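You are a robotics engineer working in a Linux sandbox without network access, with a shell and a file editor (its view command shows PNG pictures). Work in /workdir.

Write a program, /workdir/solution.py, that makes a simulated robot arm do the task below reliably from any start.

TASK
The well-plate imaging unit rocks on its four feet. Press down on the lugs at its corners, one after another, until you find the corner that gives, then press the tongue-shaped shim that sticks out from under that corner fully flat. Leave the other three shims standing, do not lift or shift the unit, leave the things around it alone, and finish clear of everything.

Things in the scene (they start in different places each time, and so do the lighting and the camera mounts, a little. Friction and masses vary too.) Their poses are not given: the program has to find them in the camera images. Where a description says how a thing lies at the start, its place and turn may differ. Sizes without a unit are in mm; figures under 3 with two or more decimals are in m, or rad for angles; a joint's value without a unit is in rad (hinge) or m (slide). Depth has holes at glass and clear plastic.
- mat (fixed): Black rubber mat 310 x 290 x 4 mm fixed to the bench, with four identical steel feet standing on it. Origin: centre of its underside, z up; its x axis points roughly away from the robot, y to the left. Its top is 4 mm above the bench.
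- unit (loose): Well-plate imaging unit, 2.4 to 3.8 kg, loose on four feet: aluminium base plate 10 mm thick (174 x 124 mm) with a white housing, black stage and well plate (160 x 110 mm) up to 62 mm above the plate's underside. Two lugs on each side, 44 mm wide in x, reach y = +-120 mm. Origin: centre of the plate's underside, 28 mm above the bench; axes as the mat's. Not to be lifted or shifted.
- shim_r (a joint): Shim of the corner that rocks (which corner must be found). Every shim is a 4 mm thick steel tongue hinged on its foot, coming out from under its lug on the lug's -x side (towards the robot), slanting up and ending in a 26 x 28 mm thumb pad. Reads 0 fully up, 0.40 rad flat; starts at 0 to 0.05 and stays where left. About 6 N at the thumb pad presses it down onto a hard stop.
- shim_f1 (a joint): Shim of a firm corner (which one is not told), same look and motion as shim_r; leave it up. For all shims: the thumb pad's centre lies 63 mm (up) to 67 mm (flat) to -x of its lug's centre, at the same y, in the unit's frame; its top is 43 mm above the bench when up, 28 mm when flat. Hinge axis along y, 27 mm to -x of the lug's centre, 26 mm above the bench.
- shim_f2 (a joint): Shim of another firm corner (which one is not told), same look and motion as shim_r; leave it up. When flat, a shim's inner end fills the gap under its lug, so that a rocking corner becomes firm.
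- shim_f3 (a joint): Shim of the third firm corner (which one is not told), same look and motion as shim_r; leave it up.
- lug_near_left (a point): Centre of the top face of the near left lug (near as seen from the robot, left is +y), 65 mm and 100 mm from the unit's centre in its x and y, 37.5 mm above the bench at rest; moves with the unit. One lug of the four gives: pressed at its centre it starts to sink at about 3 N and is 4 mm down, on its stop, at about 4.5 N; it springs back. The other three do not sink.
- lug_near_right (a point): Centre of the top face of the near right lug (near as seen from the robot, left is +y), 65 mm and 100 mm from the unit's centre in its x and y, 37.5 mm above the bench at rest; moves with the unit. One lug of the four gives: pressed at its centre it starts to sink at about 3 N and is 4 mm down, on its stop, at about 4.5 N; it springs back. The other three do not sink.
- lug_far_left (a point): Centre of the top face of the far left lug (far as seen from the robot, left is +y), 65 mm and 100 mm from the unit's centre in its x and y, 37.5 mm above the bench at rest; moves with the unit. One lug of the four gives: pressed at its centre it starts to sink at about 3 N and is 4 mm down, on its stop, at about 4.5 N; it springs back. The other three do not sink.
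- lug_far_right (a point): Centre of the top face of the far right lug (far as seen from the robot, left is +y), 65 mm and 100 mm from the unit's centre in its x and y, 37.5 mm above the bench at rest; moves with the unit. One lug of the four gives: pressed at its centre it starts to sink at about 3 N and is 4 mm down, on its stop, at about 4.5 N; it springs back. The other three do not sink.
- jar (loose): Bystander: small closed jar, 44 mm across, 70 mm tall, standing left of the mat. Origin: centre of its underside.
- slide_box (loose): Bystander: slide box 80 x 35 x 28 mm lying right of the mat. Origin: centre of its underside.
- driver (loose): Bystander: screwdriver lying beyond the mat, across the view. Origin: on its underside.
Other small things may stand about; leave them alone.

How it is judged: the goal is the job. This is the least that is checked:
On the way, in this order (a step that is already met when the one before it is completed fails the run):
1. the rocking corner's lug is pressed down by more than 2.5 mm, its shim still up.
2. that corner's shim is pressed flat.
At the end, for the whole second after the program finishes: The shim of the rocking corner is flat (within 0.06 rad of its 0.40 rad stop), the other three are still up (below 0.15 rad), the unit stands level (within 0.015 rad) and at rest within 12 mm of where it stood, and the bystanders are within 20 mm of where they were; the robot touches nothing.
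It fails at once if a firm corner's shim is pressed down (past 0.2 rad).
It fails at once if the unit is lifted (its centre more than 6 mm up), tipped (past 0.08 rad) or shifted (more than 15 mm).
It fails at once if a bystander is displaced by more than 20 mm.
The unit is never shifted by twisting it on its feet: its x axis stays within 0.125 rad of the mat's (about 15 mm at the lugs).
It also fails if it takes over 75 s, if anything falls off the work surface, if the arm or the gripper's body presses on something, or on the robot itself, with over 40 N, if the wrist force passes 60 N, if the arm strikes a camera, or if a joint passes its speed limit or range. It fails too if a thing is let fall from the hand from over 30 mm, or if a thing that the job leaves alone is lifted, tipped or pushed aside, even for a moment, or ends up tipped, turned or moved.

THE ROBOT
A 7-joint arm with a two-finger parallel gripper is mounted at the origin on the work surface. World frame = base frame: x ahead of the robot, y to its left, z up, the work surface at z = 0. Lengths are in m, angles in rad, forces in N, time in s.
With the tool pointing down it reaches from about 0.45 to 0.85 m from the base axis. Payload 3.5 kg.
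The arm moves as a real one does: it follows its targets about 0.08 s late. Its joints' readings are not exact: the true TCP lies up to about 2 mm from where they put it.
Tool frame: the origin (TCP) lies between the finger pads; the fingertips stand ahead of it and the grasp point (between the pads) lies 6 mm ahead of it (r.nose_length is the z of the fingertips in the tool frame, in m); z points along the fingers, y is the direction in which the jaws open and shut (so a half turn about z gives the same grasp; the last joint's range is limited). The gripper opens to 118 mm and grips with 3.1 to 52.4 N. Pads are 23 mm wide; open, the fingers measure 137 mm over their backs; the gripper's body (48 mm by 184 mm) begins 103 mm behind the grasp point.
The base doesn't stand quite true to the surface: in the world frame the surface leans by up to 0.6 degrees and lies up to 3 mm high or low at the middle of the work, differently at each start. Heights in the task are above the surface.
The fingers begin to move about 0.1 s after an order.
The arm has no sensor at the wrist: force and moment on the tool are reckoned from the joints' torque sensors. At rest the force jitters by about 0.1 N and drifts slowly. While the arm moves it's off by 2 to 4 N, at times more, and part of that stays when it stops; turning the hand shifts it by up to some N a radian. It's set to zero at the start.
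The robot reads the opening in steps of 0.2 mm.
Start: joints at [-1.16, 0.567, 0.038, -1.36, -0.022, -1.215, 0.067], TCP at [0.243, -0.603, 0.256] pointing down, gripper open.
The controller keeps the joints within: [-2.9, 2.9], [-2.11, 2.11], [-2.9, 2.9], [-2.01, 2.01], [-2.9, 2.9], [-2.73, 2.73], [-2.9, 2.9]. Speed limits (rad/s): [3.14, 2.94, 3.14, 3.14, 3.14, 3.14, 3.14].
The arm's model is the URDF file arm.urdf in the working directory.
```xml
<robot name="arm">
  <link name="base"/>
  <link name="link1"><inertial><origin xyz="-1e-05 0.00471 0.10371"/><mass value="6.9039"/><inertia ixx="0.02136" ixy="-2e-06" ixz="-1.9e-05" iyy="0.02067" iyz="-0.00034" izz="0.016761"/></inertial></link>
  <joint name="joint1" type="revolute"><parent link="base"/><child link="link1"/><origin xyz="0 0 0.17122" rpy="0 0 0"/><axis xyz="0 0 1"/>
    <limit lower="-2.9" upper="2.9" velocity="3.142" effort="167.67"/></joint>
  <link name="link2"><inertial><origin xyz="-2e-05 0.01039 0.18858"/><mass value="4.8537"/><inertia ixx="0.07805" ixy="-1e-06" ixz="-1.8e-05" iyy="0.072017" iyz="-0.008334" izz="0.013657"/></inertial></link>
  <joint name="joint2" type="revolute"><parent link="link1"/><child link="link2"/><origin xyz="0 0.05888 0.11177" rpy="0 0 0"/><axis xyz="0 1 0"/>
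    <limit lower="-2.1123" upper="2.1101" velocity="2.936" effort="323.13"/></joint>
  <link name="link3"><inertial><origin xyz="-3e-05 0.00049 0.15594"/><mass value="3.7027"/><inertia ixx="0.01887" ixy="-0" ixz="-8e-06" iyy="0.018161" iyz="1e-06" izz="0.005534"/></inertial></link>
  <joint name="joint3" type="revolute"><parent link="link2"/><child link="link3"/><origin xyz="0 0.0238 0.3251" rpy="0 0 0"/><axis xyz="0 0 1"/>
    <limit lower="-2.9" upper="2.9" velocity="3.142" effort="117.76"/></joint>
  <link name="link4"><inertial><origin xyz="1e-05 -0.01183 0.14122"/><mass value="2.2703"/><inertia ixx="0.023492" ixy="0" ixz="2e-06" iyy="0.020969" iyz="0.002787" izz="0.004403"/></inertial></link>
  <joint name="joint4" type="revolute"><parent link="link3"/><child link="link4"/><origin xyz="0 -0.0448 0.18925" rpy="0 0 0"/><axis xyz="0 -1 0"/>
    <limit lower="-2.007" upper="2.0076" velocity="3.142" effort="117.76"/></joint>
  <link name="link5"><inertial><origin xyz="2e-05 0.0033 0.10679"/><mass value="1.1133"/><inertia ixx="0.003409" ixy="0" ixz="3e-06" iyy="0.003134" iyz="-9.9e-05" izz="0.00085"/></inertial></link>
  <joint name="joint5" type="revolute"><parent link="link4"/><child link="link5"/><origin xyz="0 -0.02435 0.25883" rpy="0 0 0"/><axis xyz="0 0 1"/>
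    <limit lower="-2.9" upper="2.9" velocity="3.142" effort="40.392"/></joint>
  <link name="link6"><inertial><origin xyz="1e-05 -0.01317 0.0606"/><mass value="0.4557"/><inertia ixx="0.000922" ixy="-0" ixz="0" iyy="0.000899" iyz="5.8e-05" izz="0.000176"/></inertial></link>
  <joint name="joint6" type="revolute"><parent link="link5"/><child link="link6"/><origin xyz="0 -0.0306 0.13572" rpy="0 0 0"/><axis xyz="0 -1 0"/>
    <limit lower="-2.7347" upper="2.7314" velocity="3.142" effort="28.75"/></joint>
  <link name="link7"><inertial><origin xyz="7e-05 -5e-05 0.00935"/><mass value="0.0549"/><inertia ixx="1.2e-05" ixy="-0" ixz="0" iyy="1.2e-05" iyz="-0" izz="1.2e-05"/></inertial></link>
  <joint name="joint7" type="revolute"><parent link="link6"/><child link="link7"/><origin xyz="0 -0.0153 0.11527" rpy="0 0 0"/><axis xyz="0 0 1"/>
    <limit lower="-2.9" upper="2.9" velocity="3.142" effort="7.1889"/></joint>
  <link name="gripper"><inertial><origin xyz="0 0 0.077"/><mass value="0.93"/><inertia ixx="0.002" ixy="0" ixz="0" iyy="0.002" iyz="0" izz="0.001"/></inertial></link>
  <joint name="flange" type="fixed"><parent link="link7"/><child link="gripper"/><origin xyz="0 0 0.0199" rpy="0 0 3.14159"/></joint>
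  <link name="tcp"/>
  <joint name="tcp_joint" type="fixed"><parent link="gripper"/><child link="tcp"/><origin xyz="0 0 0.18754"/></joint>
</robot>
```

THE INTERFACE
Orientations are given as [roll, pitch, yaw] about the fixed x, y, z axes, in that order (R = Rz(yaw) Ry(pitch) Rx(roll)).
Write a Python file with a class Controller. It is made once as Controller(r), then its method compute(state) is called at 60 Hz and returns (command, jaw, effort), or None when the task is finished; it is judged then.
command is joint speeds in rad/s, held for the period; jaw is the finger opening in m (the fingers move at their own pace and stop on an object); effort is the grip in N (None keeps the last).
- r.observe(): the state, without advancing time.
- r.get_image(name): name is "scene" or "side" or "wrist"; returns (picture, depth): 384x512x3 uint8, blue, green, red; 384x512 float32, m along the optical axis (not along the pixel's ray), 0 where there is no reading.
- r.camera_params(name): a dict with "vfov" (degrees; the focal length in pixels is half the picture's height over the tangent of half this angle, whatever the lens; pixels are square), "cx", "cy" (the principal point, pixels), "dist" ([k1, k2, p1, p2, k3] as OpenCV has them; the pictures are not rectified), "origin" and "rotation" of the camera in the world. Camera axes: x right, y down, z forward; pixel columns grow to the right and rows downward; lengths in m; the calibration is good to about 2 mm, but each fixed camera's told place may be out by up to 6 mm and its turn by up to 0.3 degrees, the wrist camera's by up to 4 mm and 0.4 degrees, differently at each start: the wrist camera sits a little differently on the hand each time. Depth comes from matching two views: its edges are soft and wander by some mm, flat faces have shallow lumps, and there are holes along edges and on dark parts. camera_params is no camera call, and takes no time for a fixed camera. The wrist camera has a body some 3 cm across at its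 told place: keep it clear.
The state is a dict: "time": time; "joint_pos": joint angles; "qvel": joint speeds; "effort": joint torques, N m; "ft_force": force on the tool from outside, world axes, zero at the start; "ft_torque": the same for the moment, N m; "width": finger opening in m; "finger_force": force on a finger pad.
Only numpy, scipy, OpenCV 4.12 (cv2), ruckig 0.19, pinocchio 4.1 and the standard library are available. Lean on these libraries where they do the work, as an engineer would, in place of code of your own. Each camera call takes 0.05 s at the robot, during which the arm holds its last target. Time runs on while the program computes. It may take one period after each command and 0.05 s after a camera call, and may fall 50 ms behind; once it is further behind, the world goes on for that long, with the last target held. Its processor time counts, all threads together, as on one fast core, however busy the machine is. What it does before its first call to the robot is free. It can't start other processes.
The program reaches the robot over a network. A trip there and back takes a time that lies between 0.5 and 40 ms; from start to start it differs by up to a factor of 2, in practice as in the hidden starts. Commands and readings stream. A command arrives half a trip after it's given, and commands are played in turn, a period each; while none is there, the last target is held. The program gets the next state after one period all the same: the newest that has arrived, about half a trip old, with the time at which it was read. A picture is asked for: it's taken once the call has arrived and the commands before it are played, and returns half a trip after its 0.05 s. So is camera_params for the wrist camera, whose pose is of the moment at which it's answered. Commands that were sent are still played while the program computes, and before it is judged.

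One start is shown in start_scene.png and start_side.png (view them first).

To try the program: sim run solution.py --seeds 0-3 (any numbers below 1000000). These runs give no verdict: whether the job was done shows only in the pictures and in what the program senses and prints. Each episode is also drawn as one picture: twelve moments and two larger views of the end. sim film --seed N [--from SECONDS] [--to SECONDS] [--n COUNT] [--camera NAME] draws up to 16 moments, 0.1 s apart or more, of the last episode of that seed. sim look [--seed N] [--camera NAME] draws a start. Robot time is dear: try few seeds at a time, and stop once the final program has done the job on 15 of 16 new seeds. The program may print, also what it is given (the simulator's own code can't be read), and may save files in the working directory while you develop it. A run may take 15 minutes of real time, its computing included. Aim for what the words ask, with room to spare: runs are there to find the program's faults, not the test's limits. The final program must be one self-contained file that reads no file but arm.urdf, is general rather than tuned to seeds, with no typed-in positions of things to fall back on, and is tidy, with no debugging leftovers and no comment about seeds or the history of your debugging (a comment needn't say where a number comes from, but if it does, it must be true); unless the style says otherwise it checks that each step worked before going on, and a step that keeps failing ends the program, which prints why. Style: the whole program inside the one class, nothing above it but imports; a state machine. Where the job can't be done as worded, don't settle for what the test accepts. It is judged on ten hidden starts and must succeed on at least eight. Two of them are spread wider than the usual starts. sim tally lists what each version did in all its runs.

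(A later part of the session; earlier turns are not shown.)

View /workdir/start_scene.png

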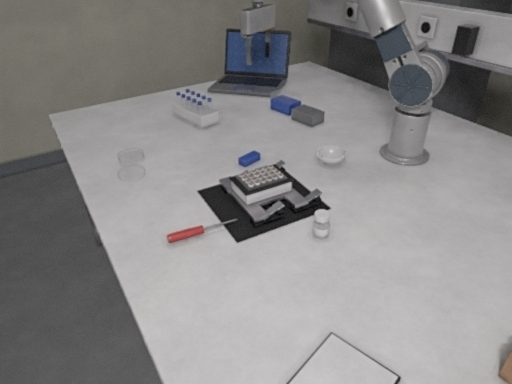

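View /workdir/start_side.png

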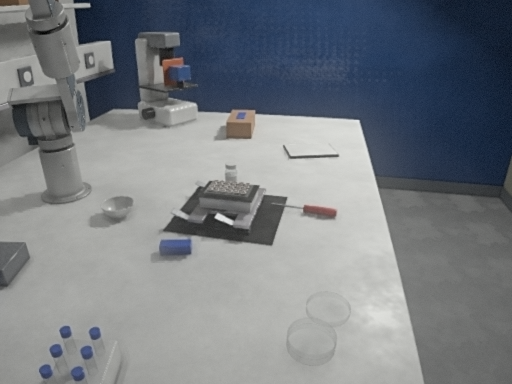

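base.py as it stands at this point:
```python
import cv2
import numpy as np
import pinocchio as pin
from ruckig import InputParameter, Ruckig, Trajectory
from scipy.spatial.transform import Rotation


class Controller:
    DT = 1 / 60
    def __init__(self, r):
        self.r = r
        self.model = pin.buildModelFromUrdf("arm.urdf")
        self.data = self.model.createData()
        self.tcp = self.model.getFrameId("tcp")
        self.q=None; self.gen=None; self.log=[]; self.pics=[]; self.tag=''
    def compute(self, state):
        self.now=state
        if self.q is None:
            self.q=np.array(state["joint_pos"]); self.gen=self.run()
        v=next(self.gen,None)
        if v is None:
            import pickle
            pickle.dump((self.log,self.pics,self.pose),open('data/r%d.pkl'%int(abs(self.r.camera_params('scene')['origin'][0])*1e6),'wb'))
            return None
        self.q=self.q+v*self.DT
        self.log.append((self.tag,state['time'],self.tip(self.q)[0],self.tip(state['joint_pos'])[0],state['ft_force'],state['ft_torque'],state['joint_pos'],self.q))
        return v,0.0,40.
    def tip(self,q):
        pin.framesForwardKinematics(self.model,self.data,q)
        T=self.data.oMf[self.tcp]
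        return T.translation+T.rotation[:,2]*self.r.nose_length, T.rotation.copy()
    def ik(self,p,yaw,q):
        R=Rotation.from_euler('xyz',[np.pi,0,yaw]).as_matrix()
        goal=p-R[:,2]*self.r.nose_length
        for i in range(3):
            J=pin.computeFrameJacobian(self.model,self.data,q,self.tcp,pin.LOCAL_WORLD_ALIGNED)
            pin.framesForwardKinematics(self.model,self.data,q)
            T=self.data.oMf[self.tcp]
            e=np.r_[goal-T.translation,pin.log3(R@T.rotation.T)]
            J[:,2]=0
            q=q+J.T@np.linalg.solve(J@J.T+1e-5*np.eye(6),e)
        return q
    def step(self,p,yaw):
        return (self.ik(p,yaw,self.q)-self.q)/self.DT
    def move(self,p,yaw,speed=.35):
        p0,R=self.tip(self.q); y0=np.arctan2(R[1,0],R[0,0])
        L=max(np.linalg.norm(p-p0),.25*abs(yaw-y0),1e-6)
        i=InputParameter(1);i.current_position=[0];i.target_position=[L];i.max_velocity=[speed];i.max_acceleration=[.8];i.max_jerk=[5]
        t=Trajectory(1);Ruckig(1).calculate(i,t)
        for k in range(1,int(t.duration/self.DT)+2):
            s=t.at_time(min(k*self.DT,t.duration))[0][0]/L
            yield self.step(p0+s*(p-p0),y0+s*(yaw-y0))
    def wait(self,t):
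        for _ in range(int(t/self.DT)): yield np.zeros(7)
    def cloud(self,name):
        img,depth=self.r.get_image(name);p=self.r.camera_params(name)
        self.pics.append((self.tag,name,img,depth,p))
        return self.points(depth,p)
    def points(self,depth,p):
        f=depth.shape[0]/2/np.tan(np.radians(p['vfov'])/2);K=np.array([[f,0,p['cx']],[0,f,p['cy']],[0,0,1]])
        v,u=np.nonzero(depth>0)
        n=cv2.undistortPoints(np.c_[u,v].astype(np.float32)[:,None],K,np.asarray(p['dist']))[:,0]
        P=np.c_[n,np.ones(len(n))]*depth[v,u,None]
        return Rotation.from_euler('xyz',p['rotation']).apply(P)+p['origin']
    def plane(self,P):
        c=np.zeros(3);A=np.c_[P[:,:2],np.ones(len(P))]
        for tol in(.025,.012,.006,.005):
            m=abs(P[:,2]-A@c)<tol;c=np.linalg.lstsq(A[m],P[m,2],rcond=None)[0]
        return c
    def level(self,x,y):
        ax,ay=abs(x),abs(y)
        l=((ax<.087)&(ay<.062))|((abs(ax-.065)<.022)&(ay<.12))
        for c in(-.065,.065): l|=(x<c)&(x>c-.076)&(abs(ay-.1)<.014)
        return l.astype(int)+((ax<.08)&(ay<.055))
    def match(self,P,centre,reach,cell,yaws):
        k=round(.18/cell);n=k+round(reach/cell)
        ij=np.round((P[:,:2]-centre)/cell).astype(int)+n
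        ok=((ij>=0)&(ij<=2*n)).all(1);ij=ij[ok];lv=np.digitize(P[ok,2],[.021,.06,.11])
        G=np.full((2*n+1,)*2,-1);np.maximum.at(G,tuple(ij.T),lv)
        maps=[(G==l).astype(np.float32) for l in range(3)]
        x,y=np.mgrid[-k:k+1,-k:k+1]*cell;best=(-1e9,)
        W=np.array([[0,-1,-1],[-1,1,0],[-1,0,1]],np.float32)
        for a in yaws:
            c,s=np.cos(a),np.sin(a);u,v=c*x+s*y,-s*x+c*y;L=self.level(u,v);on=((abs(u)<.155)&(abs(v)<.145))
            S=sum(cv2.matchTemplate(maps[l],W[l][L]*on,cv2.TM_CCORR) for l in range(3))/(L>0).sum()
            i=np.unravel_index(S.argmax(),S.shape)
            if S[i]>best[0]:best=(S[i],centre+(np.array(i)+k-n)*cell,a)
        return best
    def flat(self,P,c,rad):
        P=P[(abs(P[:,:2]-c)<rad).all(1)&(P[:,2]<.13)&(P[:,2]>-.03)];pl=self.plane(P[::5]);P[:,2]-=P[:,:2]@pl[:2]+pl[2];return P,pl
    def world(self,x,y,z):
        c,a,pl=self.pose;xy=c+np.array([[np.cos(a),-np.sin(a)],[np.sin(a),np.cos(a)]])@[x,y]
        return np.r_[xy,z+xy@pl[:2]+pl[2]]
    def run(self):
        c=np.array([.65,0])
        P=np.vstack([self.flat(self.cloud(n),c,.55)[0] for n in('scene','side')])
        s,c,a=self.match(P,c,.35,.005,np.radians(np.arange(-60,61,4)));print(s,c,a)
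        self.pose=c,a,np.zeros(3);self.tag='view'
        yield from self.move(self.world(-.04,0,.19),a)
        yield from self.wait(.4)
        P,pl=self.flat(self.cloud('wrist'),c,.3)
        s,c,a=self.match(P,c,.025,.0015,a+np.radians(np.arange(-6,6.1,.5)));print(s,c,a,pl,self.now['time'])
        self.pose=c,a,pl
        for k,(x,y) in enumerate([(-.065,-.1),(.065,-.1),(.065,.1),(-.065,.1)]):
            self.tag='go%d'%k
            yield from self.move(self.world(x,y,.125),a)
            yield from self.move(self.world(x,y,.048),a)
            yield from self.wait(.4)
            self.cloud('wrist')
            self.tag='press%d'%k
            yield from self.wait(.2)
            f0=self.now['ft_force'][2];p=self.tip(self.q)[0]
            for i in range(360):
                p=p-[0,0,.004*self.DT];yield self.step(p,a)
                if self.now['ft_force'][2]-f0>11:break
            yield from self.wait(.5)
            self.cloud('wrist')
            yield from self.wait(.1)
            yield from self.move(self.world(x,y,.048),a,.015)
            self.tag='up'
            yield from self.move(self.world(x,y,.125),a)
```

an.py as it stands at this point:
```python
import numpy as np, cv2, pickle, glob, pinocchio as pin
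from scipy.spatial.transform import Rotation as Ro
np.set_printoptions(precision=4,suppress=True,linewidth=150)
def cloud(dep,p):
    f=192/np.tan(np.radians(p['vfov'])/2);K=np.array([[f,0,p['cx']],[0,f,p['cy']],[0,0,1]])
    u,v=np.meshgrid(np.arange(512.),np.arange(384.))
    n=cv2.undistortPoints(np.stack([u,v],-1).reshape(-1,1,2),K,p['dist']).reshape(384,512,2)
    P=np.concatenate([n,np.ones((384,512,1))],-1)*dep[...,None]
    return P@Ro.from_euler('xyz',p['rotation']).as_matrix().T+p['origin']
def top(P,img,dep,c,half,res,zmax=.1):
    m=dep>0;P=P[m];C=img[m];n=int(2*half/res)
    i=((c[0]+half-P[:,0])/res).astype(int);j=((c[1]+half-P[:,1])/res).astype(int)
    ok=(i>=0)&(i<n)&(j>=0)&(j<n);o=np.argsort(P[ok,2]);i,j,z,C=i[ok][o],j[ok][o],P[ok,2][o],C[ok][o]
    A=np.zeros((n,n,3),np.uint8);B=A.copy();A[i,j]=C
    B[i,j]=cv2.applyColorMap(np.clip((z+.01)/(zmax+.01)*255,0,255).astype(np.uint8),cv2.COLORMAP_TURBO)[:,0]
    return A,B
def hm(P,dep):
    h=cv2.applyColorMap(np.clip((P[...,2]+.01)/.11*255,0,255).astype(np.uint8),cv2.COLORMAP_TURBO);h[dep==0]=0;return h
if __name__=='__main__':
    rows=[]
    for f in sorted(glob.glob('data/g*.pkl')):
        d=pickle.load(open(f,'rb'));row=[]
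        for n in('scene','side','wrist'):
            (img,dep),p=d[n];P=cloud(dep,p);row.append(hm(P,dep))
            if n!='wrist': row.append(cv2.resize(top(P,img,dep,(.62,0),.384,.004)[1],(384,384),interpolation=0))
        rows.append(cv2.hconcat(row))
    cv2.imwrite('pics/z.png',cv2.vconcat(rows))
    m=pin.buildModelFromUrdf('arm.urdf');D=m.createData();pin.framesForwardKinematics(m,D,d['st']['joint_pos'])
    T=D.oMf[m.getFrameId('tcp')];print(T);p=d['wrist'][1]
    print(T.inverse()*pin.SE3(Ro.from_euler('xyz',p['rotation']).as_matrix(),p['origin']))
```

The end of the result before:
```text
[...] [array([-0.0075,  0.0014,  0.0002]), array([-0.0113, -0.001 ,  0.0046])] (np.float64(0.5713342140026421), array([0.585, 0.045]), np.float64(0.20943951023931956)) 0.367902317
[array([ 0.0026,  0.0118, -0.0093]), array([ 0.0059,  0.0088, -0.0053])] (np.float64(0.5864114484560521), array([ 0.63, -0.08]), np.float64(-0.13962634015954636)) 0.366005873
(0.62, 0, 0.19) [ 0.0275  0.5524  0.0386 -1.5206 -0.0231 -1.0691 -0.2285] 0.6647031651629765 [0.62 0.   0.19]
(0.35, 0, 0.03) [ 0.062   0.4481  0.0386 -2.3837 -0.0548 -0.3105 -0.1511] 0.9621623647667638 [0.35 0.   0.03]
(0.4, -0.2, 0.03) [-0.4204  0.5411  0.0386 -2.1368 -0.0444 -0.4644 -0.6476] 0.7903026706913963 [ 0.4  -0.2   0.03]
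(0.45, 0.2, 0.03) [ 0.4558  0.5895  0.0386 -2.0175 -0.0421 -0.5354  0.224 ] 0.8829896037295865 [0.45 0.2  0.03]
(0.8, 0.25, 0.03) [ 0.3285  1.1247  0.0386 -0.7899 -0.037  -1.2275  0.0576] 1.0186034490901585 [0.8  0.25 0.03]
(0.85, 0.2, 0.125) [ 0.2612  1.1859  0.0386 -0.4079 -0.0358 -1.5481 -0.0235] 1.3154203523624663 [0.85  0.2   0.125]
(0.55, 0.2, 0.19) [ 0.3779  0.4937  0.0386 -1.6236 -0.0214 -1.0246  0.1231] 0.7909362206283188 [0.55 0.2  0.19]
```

```bash
cd /workdir; python3 - <<'E'
s=open('base.py').read()
s=s.replace("""    def ik(self,p,yaw,q):
        R=Rotation.from_euler('xyz',[np.pi,0,yaw]).as_matrix()
""","""    def att(self,p):
        a=self.pose[1]
        for t in np.radians(np.arange(0,31)):
            R=Rotation.from_euler('xyz',[np.pi,t,a]).as_matrix()
            if np.linalg.norm((p-.34*R[:,2])[:2])>.52:break
        return R,t
    def ik(self,p,R,q):
""")
s=s.replace("p0,R=self.tip(self.q); y0=np.arctan2(R[1,0],R[0,0])","p0,R=self.tip(self.q); w=pin.log3(yaw@R.T)").replace("abs(yaw-y0)","np.linalg.norm(w)").replace("y0+s*(yaw-y0)","pin.exp3(s*w)@R")
s=s.replace("self.world(-.04,0,.19),a)","self.world(-.03,0,.19),self.att(self.world(-.03,0,.19))[0])")
s=s.replace("            self.tag='go%d'%k\n","            self.tag='go%d'%k;a,t=self.att(self.world(x,y,0));h=.048+.0115*np.sin(t);print(k,t,self.world(x,y,.0375))\n").replace("x,y,.048","x,y,h")
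open('base.py','w').write(s)
E
sim run base.py --seeds 0-1; ls data pics
```

```text
seed 0: ran (41.01 s, 0.33 s of it while the program computed)
  peaks (forces smoothed over 0.04 s; joint_speed as a share of its limit): {'wrist_N': 14.09, 'joint_speed': 0.24}
  printed:
    0.5957727066906786 [0.56  0.045] -0.20943951023931956
    0.6549325087708866 [0.563 0.042] -0.20943951023931956 [-0.00227351  0.0140011   0.00574699] 3.225
    0 0.12217304763960307 [ 0.47862924 -0.0423005   0.04156657]
    1 0.0 [ 0.60578842 -0.06932902  0.04089904]
    2 0.0 [0.64737076 0.1263005  0.04354353]
    3 0.0 [0.52021158 0.15332902 0.04421106]
seed 1: ran (42.59 s, 0.34 s of it while the program computed)
  peaks (forces smoothed over 0.04 s; joint_speed as a share of its limit): {'wrist_N': 15.16, 'joint_speed': 0.24}
  printed:
    0.5713342140026421 [0.585 0.045] 0.20943951023931956
    0.6609383362074092 [0.579 0.048] 0.2007128639793479 [-0.01282317  0.00439215  0.01052694] 3.2417
    0 0.0 [ 0.53524169 -0.06295139  0.04088695]
    1 0.0 [ 0.6626319  -0.03703355  0.03936724]
    2 0.0 [0.62275831 0.15895139 0.04073934]
    3 0.03490658503988659 [0.4953681  0.13303355 0.04225905]
seed 0 drawn, picture: /workdir/pics/film_5_0.png
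seed 1 drawn, picture: /workdir/pics/film_5_1.png
2 run
data:
g1089087.pkl
g1097381.pkl
g1107015.pkl
r1089087.pkl
r1097381.pkl

pics:
film_5_0.png
film_5_1.png
look_1.png
look_2.png
z.png
```

```bash
cd /workdir; python3 -c "import matplotlib" ; cat > t2.py <<'E'
from an import *
def plot(xs,ys,xr,yr,w=512,h=300,title=''):
    I=np.full((h,w,3),255,np.uint8)
    X=lambda x:(np.asarray(x)-xr[0])/(xr[1]-xr[0])*w;Y=lambda y:h-(np.asarray(y)-yr[0])/(yr[1]-yr[0])*h
    for g in np.arange(np.ceil(xr[0]/2)*2,xr[1],2):cv2.line(I,(int(X(g)),0),(int(X(g)),h),(225,)*3);cv2.putText(I,'%g'%g,(int(X(g)),h-3),0,.35,(0,0,0))
    for g in np.arange(np.ceil(yr[0]/2)*2,yr[1],2):cv2.line(I,(0,int(Y(g))),(w,int(Y(g))),(225,)*3);cv2.putText(I,'%g'%g,(0,int(Y(g))),0,.35,(0,0,0))
    for x,y,c in zip(xs,ys,[(255,0,0),(0,0,255),(0,160,0),(0,160,200)]):cv2.polylines(I,[np.c_[X(x),Y(y)].astype(np.int32)],False,c)
    cv2.putText(I,title,(100,15),0,.5,(0,0,0));return I
if __name__=='__main__':
  rows=[];r2=[]
  for f in sorted(glob.glob('data/r*.pkl')):
    log,pics,pose=pickle.load(open(f,'rb'));row=[]
    for k in range(4):
        L=[l for l in log if l[0]=='press%d'%k];zc=np.array([l[2][2] for l in L])*1e3;z=np.array([l[3][2] for l in L])*1e3;F=np.array([l[4] for l in L])
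        row.append(plot([z,zc,z],[F[:,2],F[:,2],F[:,0]],(30,58),(-6,20)));print(L[0][2]-L[0][3])
    rows.append(cv2.hconcat(row))
    w=[p for p in pics if p[1]=='wrist']
    for s in(1,2):
        rows.append(cv2.hconcat([p[2] for p in w[s::2]]))
    rows.append(cv2.hconcat([hm(cloud(p[3],p[4]),p[3]) for p in w[2::2]]))
    _,_,img,dep,p=w[0];P=cloud(dep,p);P[...,2]-=P[...,:2]@pose[2][:2]+pose[2][2]
    r2.append(cv2.resize(cv2.hconcat([img,hm(P,dep)]),None,fx=2,fy=2))
  cv2.imwrite('pics/z.png',cv2.vconcat(rows[:4]));cv2.imwrite('pics/z1.png',cv2.vconcat(rows[4:]));cv2.imwrite('pics/z2.png',cv2.vconcat(r2))
E
python3 t2.py
```

View /workdir/pics/z.png

View /workdir/pics/z1.png

View /workdir/pics/z2.png

```text
[-0.0002 -0.      0.0003]
[-0.0004  0.0001  0.0001]
[-0.0002 -0.001   0.0003]
[-0.0005 -0.0002 -0.0006]
[-0.0001  0.0004  0.0003]
[-0.0004  0.0001 -0.    ]
[-0.0004 -0.0003 -0.0004]
[-0.0005 -0.0005 -0.0005]
Traceback (most recent call last):
  File "<string>", line 1, in <module>
    import matplotlib
ModuleNotFoundError: No module named 'matplotlib'
```

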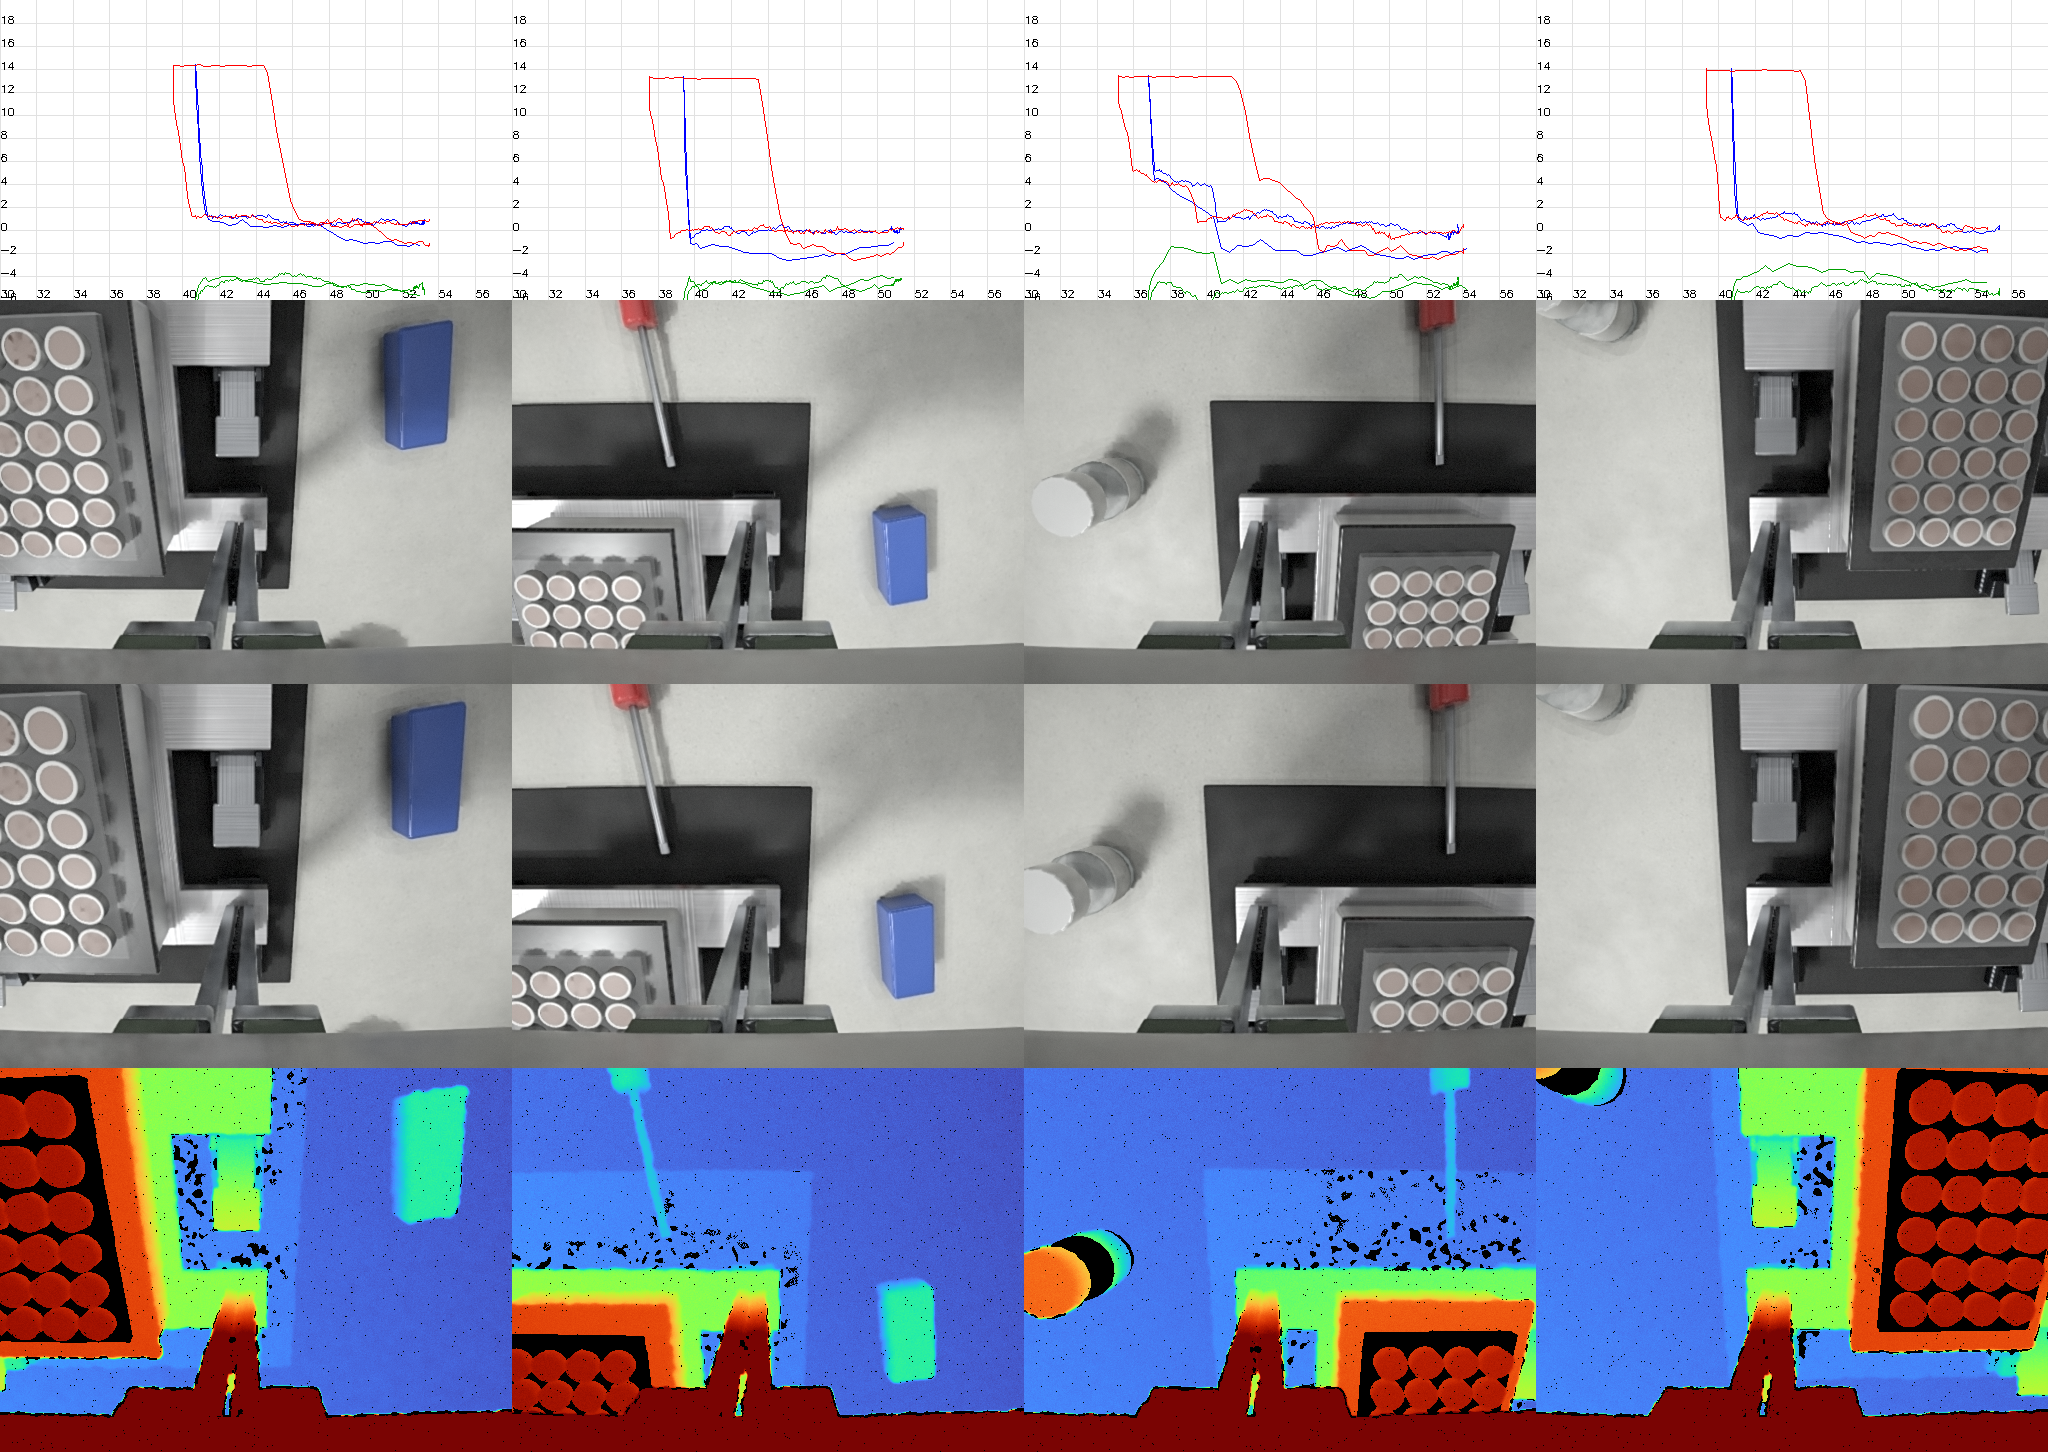

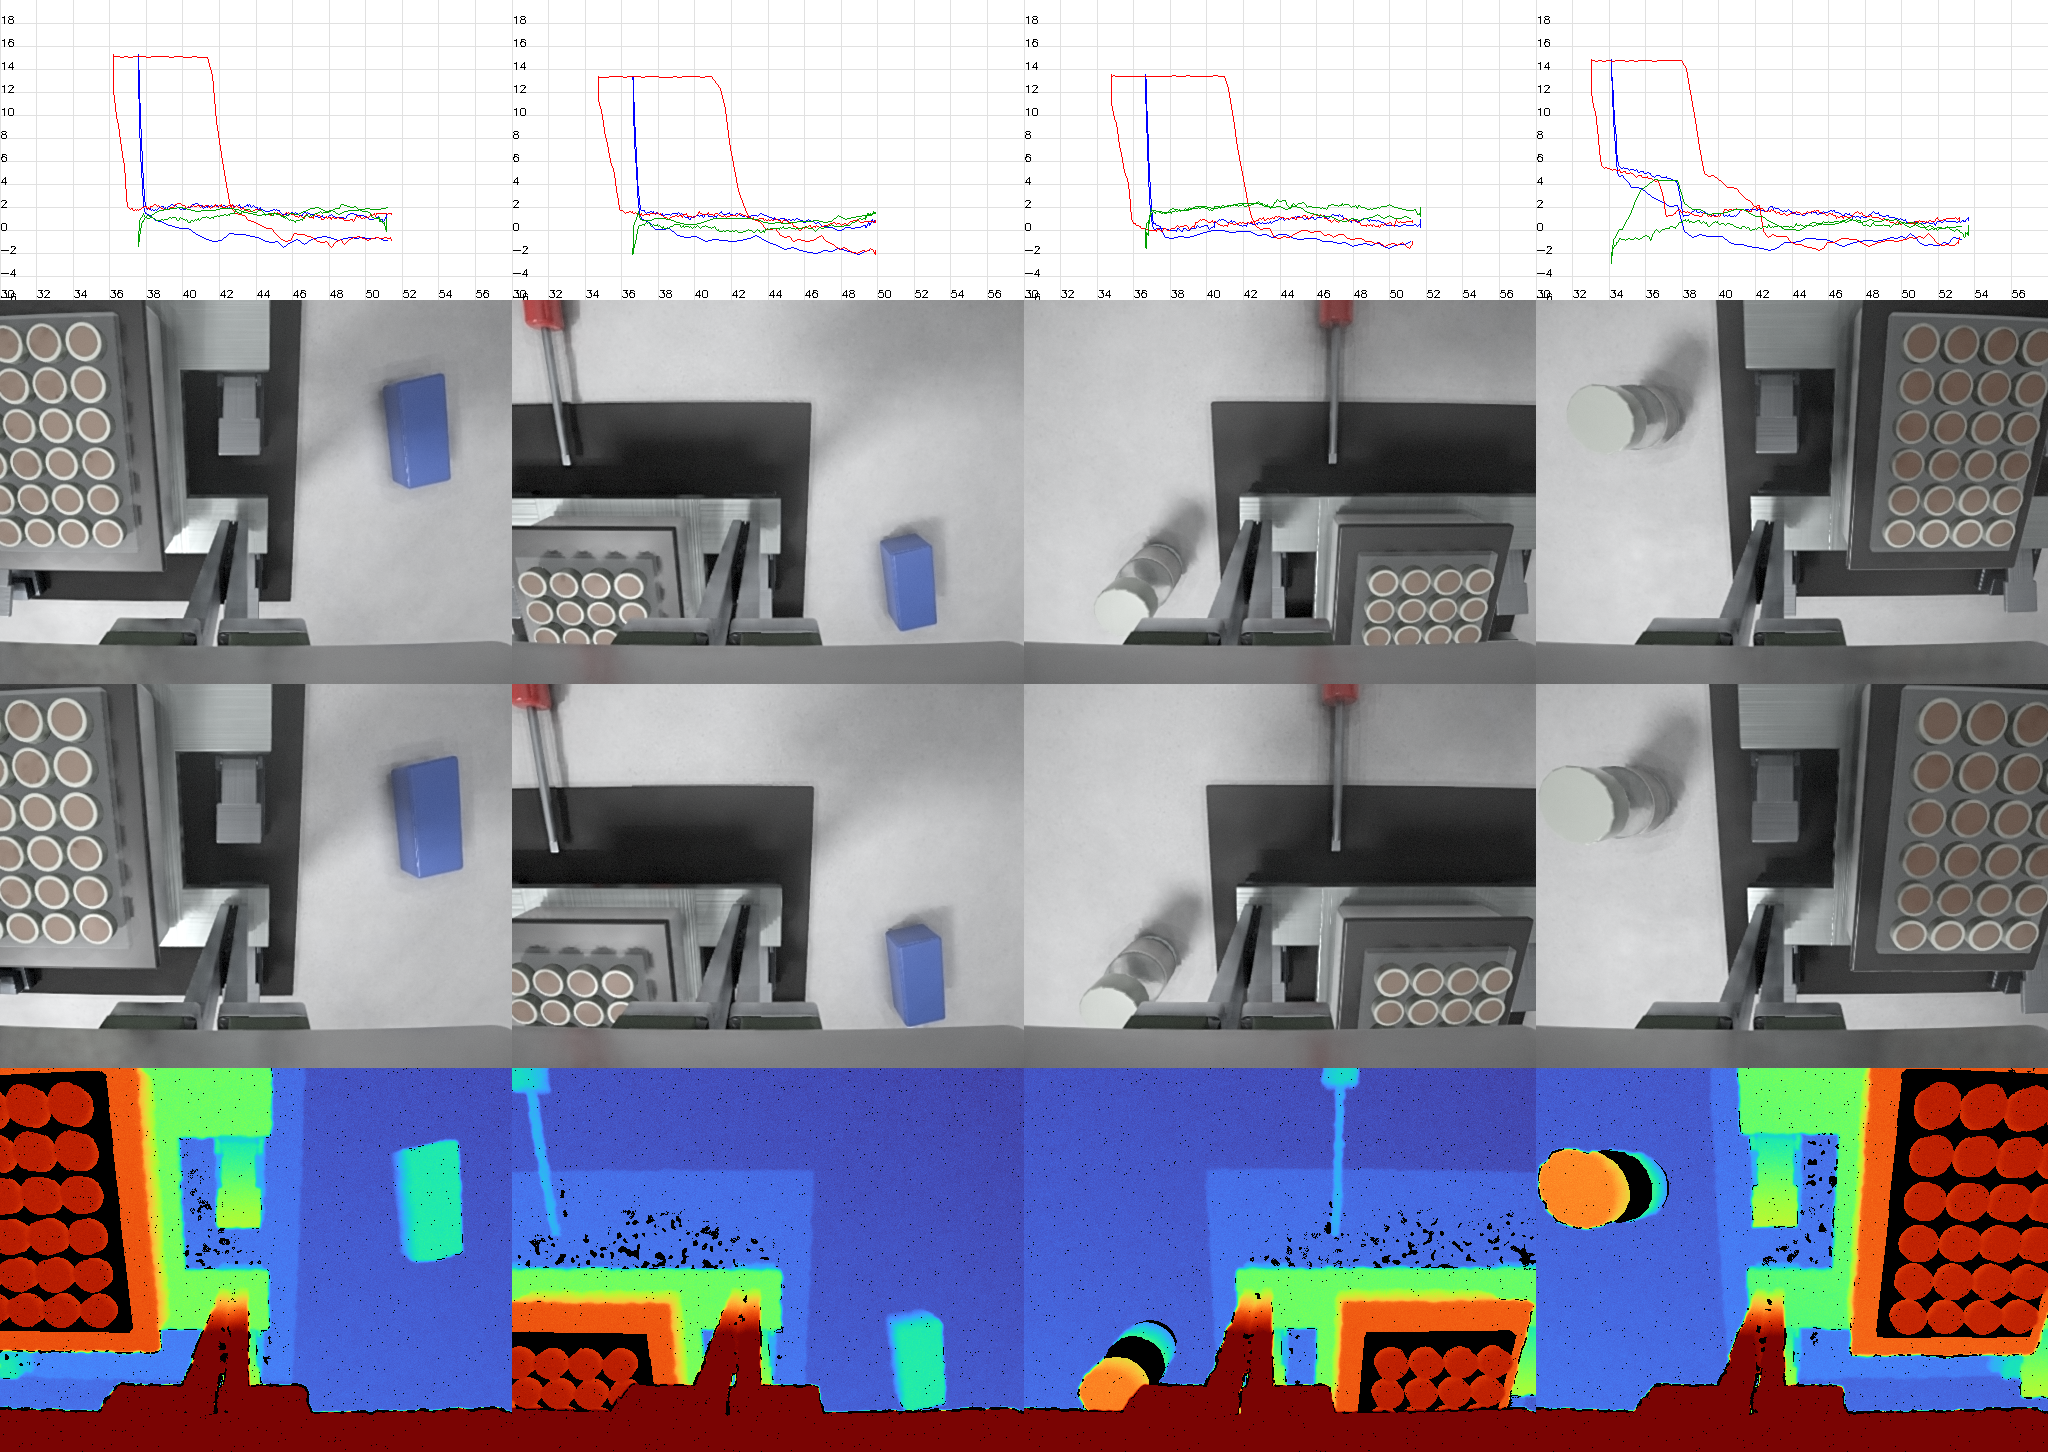

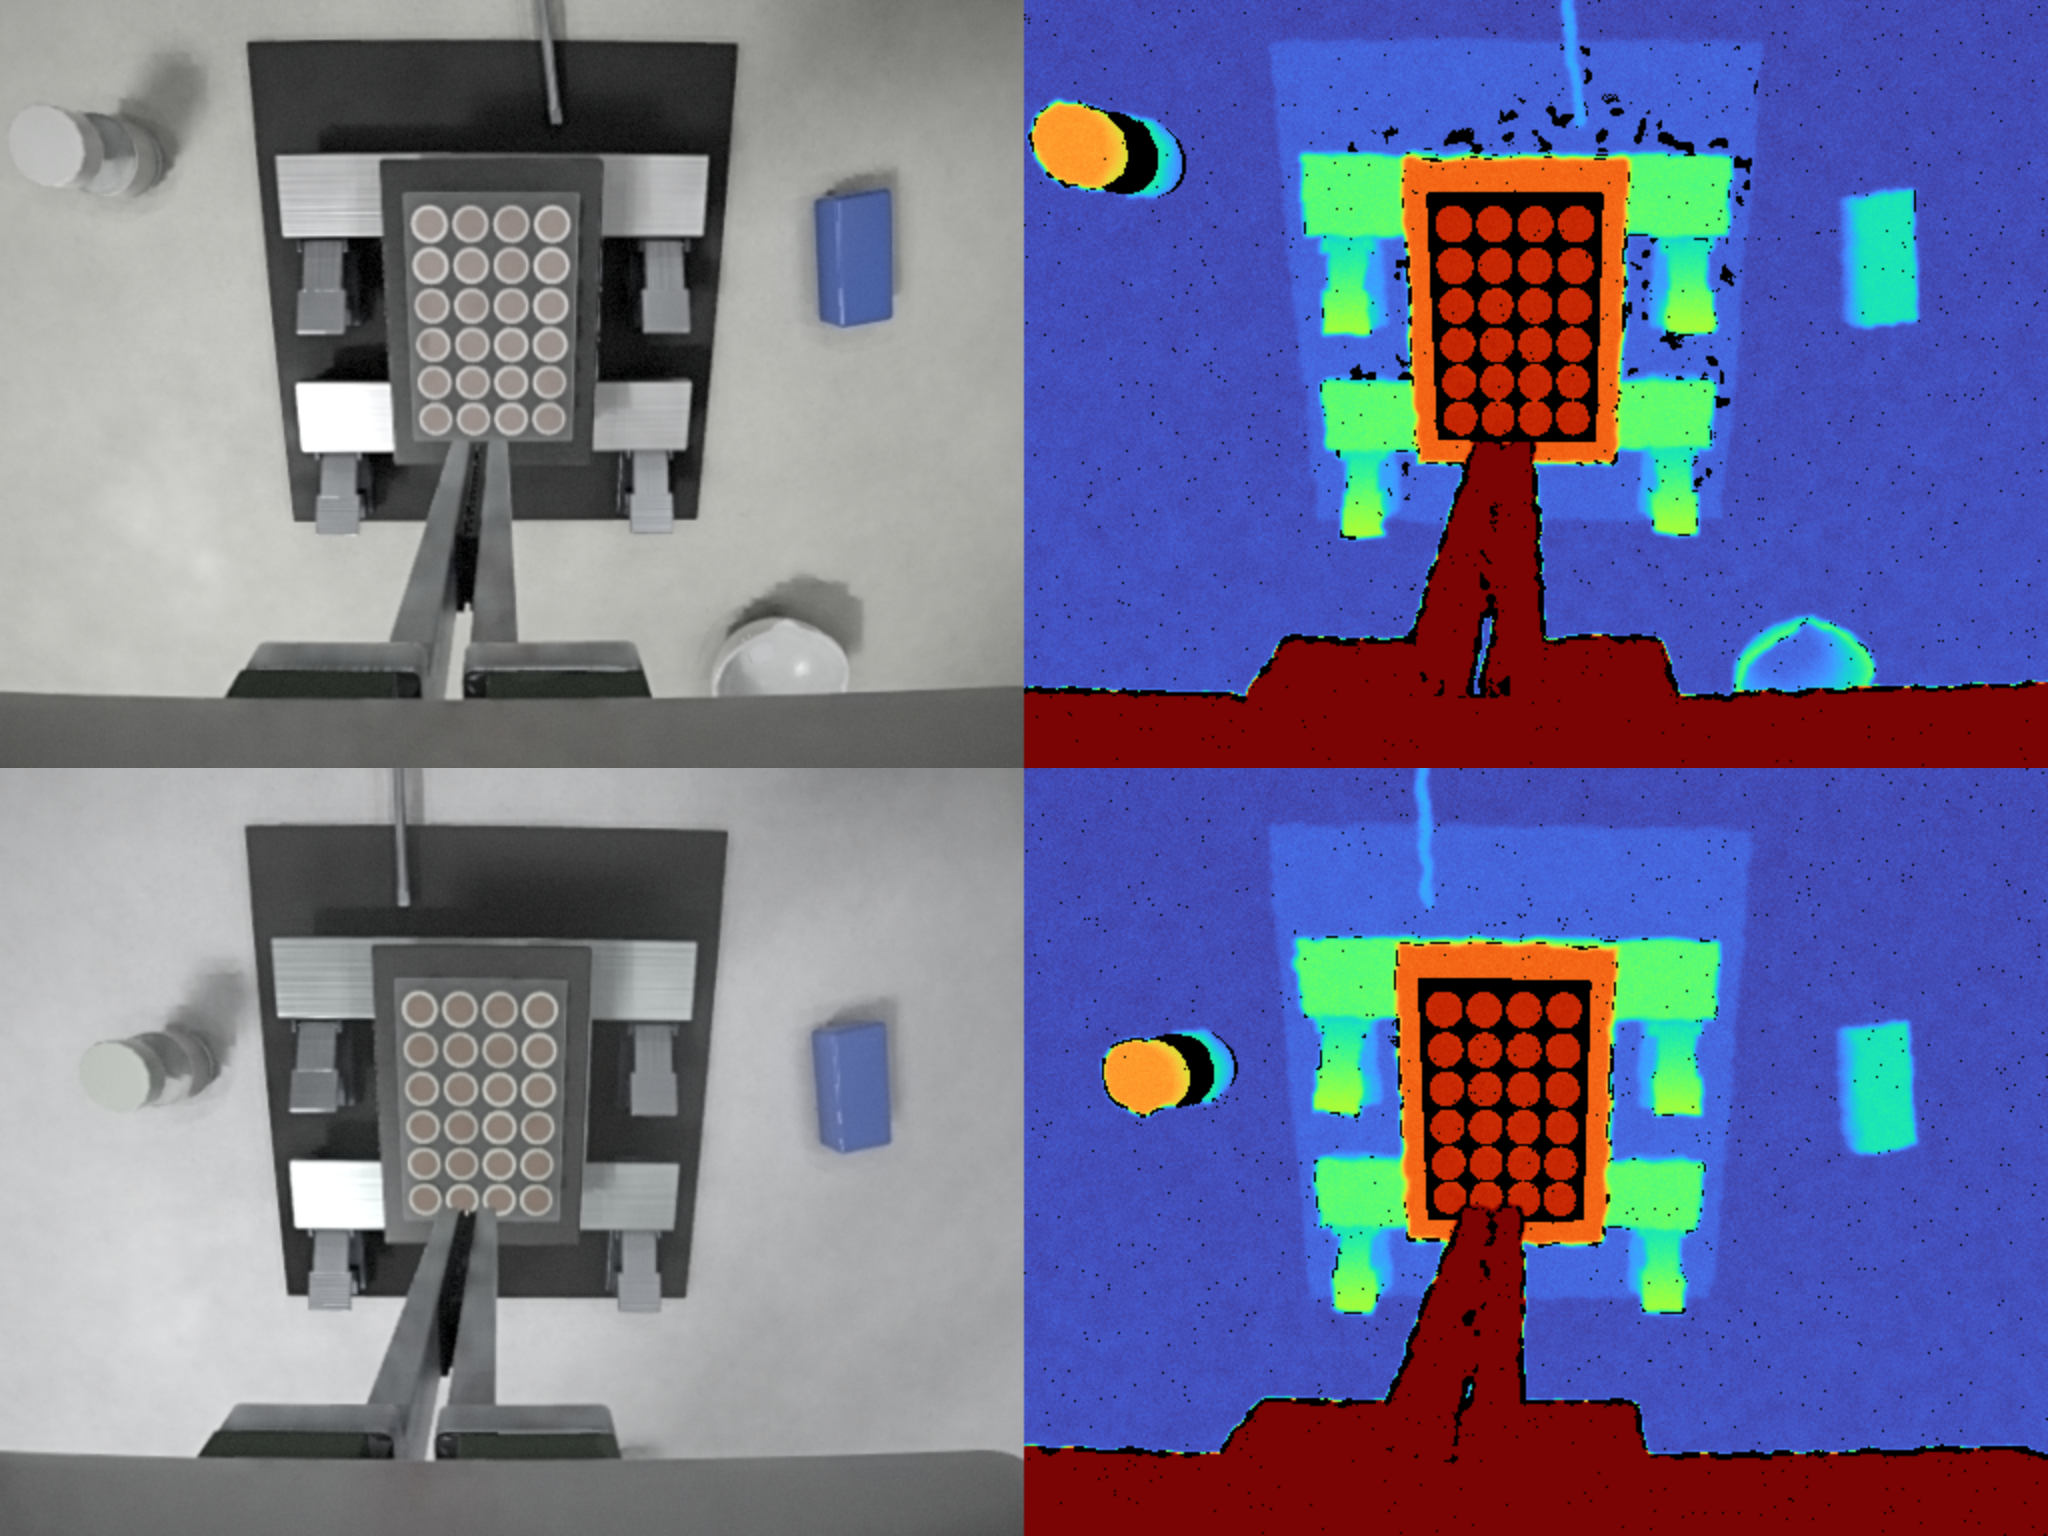

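```bash
cd /workdir; cat > t3.py <<'E'
from an import *
from base import Controller
class R: nose_length=.017
C=Controller(R())
for f in sorted(glob.glob('data/r*.pkl')):
    log,pics,(c,a,pl)=pickle.load(open(f,'rb'))
    w=[p for p in pics if p[1]=='wrist']
    def loc(p):
        P=C.points(p[3],p[4]);P[:,2]-=P[:,:2]@pl[:2]+pl[2];P[:,:2]-=c;P=Ro.from_euler('z',-a).apply(P)
        b=P[((abs(P[:,0])>.165)|(abs(P[:,1])>.155))&(abs(P[:,:2])<.3).all(1)];q=C.plane(b[::3]);P[:,2]-=P[:,:2]@q[:2]+q[2];return P,q
    P,q=loc(w[0]);print('bench',q)
    cs=[(-.065,-.1),(.065,-.1),(.065,.1),(-.065,.1)]
    for x,y in cs:
        print([round(1e3*np.median(P[(abs(P[:,0]-x-d)<.007)&(abs(P[:,1]-y)<.007)&(P[:,2]<.06),2]),1) for d in(0,-.063)])
    m=(P[:,2]>.072)&(P[:,2]<.1)&(abs(P[:,:2])<.11).all(1);print(np.percentile(P[m],[.5,20,99.5],axis=0))
    for k,(x,y) in enumerate(cs):
        o=[]
        for p in w[1+2*k:3+2*k]:
            P,q=loc(p);m=(abs(P[:,0]-x)<.015)&(abs(P[:,1]-y*.76)<.007)&(P[:,2]<.06);o+=[m.sum(),round(np.median(P[m,2])*1e3,2),round(1e3*(q@[x,y,1]),2)]
        print(k,np.array(o))
    L=[l for l in log if l[0]=='press1'];i=np.argmax([l[4][2]>5 for l in L])
    for l in L[i-9:i+80:3]:print('%.3f'%l[1],l[2]*1e3,l[3]*1e3,l[4])
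E
python3 t3.py
```

```text
bench [-0.0032 -0.0001 -0.0008]
[np.float64(37.7), np.float64(41.0)]
[np.float64(37.0), np.float64(41.6)]
[np.float64(37.1), np.float64(40.2)]
[np.float64(37.1), np.float64(41.8)]
[[-0.0769 -0.0536  0.073 ]
 [-0.0355 -0.0326  0.0773]
 [ 0.0781  0.054   0.0914]]
0 [762.    37.39   0.3  833.    37.19   0.29]
1 [742.    37.28   0.38 839.    37.05   0.41]
2 [717.    37.18  -1.24 830.    33.74  -1.2 ]
3 [708.    37.53  -1.61 817.    37.24  -1.6 ]
17.592 [605.7884 -69.329   38.7324] [606.1966 -70.1068  39.8316] [-4.9638 -1.7795 -0.6653]
17.642 [605.7884 -69.329   38.5324] [606.2042 -70.1098  39.6698] [-5.2951 -1.8333  1.4752]
17.692 [605.7884 -69.329   38.3324] [606.2063 -70.1122  39.5947] [-5.7267 -1.6104  3.6797]
17.742 [605.7884 -69.329   38.1324] [606.2187 -70.1136  39.558 ] [-6.314  -1.4197  5.1871]
17.792 [605.7884 -69.329   37.9324] [606.2255 -70.1146  39.5112] [-6.6406 -1.17    7.194 ]
17.842 [605.7884 -69.329   37.7324] [606.2365 -70.1175  39.4785] [-7.0077 -0.9261  9.0535]
17.892 [605.7884 -69.329   37.5324] [606.2393 -70.1161  39.4383] [-7.2805 -0.7807 10.685 ]
17.942 [605.7884 -69.329   37.5324] [606.2426 -70.1167  39.405 ] [-7.5782 -0.7384 12.5169]
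17.992 [605.7884 -69.329   37.5324] [606.2482 -70.1224  39.3875] [-7.6684 -0.6603 13.3577]
18.042 [605.7884 -69.329   37.5324] [606.2506 -70.1226  39.3834] [-7.6783 -0.677  13.2152]
18.092 [605.7884 -69.329   37.5324] [606.2483 -70.1273  39.3833] [-7.7434 -0.7048 13.2557]
18.142 [605.7884 -69.329   37.5324] [606.2518 -70.1186  39.3837] [-7.6808 -0.7101 13.2909]
18.192 [605.7884 -69.329   37.5324] [606.2514 -70.1174  39.3873] [-7.6966 -0.6996 13.2472]
18.242 [605.7884 -69.329   37.5324] [606.2499 -70.1164  39.385 ] [-7.6833 -0.7212 13.1737]
18.292 [605.7884 -69.329   37.5324] [606.2517 -70.122   39.3857] [-7.6544 -0.6863 13.1963]
18.342 [605.7884 -69.329   37.5324] [606.2521 -70.1233  39.3872] [-7.6596 -0.7644 13.1839]
18.392 [605.7884 -69.329   37.5324] [606.2543 -70.1137  39.3861] [-7.6739 -0.7744 13.2153]
18.517 [605.7884 -69.329   37.5324] [606.2516 -70.1188  39.3875] [-7.641  -0.7508 13.2469]
18.567 [605.7884 -69.329   37.5324] [606.2548 -70.1205  39.3895] [-7.6657 -0.7197 13.2516]
18.617 [605.7884 -69.329   37.6365] [606.2494 -70.1231  39.3838] [-7.7045 -0.7576 13.2678]
18.667 [605.7884 -69.329   38.2115] [606.2478 -70.126   39.3864] [-7.7214 -0.7278 13.2279]
18.717 [605.7884 -69.329   38.9608] [606.251  -70.1163  39.3858] [-7.6982 -0.7313 13.2437]
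18.767 [605.7884 -69.329   39.7108] [606.2514 -70.1195  39.3879] [-7.7138 -0.7133 13.1963]
18.817 [605.7884 -69.329   40.4608] [606.2517 -70.1264  39.3911] [-7.7037 -0.6914 13.2197]
18.867 [605.7884 -69.329   41.2108] [606.2531 -70.119   39.3862] [-7.645  -0.7366 13.2368]
18.917 [605.7884 -69.329   41.9608] [606.2512 -70.1225  39.3884] [-7.6977 -0.7137 13.1875]
18.967 [605.7884 -69.329   42.7108] [606.2488 -70.1181  39.3832] [-7.7199 -0.6905 13.2153]
19.017 [605.7884 -69.329   43.4608] [606.2508 -70.1216  39.3885] [-7.4665 -0.813  13.1057]
19.067 [605.7884 -69.329   44.2108] [606.2212 -70.1127  39.5069] [-5.1263 -1.5879  5.3591]
19.117 [605.7884 -69.329   44.9608] [606.1568 -70.1022  39.7038] [-3.9404 -1.5104 -0.1189]
bench [-0.0022 -0.0003 -0.0008]
[np.float64(37.4), np.float64(42.0)]
[np.float64(37.6), np.float64(40.6)]
[np.float64(37.1), np.float64(42.3)]
[np.float64(37.1), np.float64(42.0)]
[[-0.0757 -0.054   0.0727]
 [-0.0338 -0.0333  0.0771]
 [ 0.0783  0.0529  0.0915]]
0 [682.    37.3   -0.95 753.    37.21  -1.04]
1 [676.    37.39  -0.6  746.    37.28  -0.64]
2 [710.    37.41  -1.71 814.    37.24  -1.82]
3 [695.    37.32  -2.03 798.    33.85  -2.13]
18.308 [662.6319 -37.0336  36.1339] [663.1061 -37.2183  37.2833] [0.6136 4.3329 1.5826]
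18.358 [662.6319 -37.0336  35.9339] [663.106  -37.2114  37.0843] [0.4694 4.504  1.7858]
18.408 [662.6319 -37.0336  35.7339] [663.1155 -37.2178  36.9231] [0.2436 4.4982 3.4783]
18.458 [662.6319 -37.0336  35.5339] [663.1235 -37.2161  36.8437] [-0.2431  4.5056  5.3333]
18.508 [662.6319 -37.0336  35.3339] [663.1291 -37.2159  36.8003] [-0.6643  4.6437  6.4825]
18.558 [662.6319 -37.0336  35.1339] [663.1402 -37.2243  36.757 ] [-1.0604  4.6961  8.127 ]
18.608 [662.6319 -37.0336  34.9339] [663.1439 -37.2241  36.7031] [-1.2685  4.8925  9.8986]
18.658 [662.6319 -37.0336  34.7339] [663.1488 -37.2227  36.6655] [-1.5293  4.8954 11.4253]
18.708 [662.6319 -37.0336  34.7339] [663.1598 -37.2268  36.6357] [-1.8537  4.9316 12.785 ]
18.758 [662.6319 -37.0336  34.7339] [663.1662 -37.2289  36.6163] [-1.9188  4.8659 13.3609]
18.808 [662.6319 -37.0336  34.7339] [663.1568 -37.2311  36.6121] [-1.9392  4.9379 13.2882]
18.858 [662.6319 -37.0336  34.7339] [663.1649 -37.2316  36.613 ] [-1.9787  4.8853 13.3457]
18.908 [662.6319 -37.0336  34.7339] [663.1667 -37.2261  36.6167] [-1.9586  4.8932 13.2983]
18.958 [662.6319 -37.0336  34.7339] [663.1627 -37.2271  36.6116] [-1.917   4.8748 13.3166]
19.008 [662.6319 -37.0336  34.7339] [663.1624 -37.2261  36.6139] [-1.9761  4.8853 13.3631]
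19.058 [662.6319 -37.0336  34.7339] [663.1658 -37.2289  36.6142] [-1.9701  4.9383 13.3169]
19.108 [662.6319 -37.0336  34.7339] [663.1658 -37.2272  36.6169] [-2.0239  4.8555 13.3297]
19.158 [662.6319 -37.0336  34.7339] [663.1595 -37.2253  36.612 ] [-1.9755  4.9099 13.328 ]
19.283 [662.6319 -37.0336  34.7339] [663.1641 -37.2321  36.6113] [-1.992   4.9162 13.3106]
19.333 [662.6319 -37.0336  34.7339] [663.1616 -37.2282  36.6103] [-1.9799  4.8779 13.3572]
19.383 [662.6319 -37.0336  34.8381] [663.1636 -37.2211  36.6139] [-1.9602  4.8882 13.3221]
19.433 [662.6319 -37.0336  35.413 ] [663.1606 -37.2279  36.6125] [-1.9707  4.8885 13.3503]
19.483 [662.6319 -37.0336  36.1623] [663.164  -37.2214  36.6151] [-1.9305  4.8057 13.2878]
19.533 [662.6319 -37.0336  36.9123] [663.1666 -37.2309  36.6141] [-1.9155  4.8648 13.3342]
19.583 [662.6319 -37.0336  37.6623] [663.1648 -37.2239  36.6105] [-1.9438  4.8601 13.34  ]
19.633 [662.6319 -37.0336  38.4123] [663.1624 -37.229   36.61  ] [-1.9798  4.8625 13.2817]
19.683 [662.6319 -37.0336  39.1623] [663.1594 -37.2283  36.61  ] [-2.0154  4.8554 13.2952]
19.733 [662.6319 -37.0336  39.9123] [663.162  -37.2304  36.6128] [-2.003   4.8612 13.3355]
19.783 [662.6319 -37.0336  40.6623] [663.1628 -37.231   36.6143] [-2.027   4.8376 13.3532]
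19.833 [662.6319 -37.0336  41.4123] [663.1396 -37.2269  36.6274] [-0.0469  4.6401 12.3143]
```

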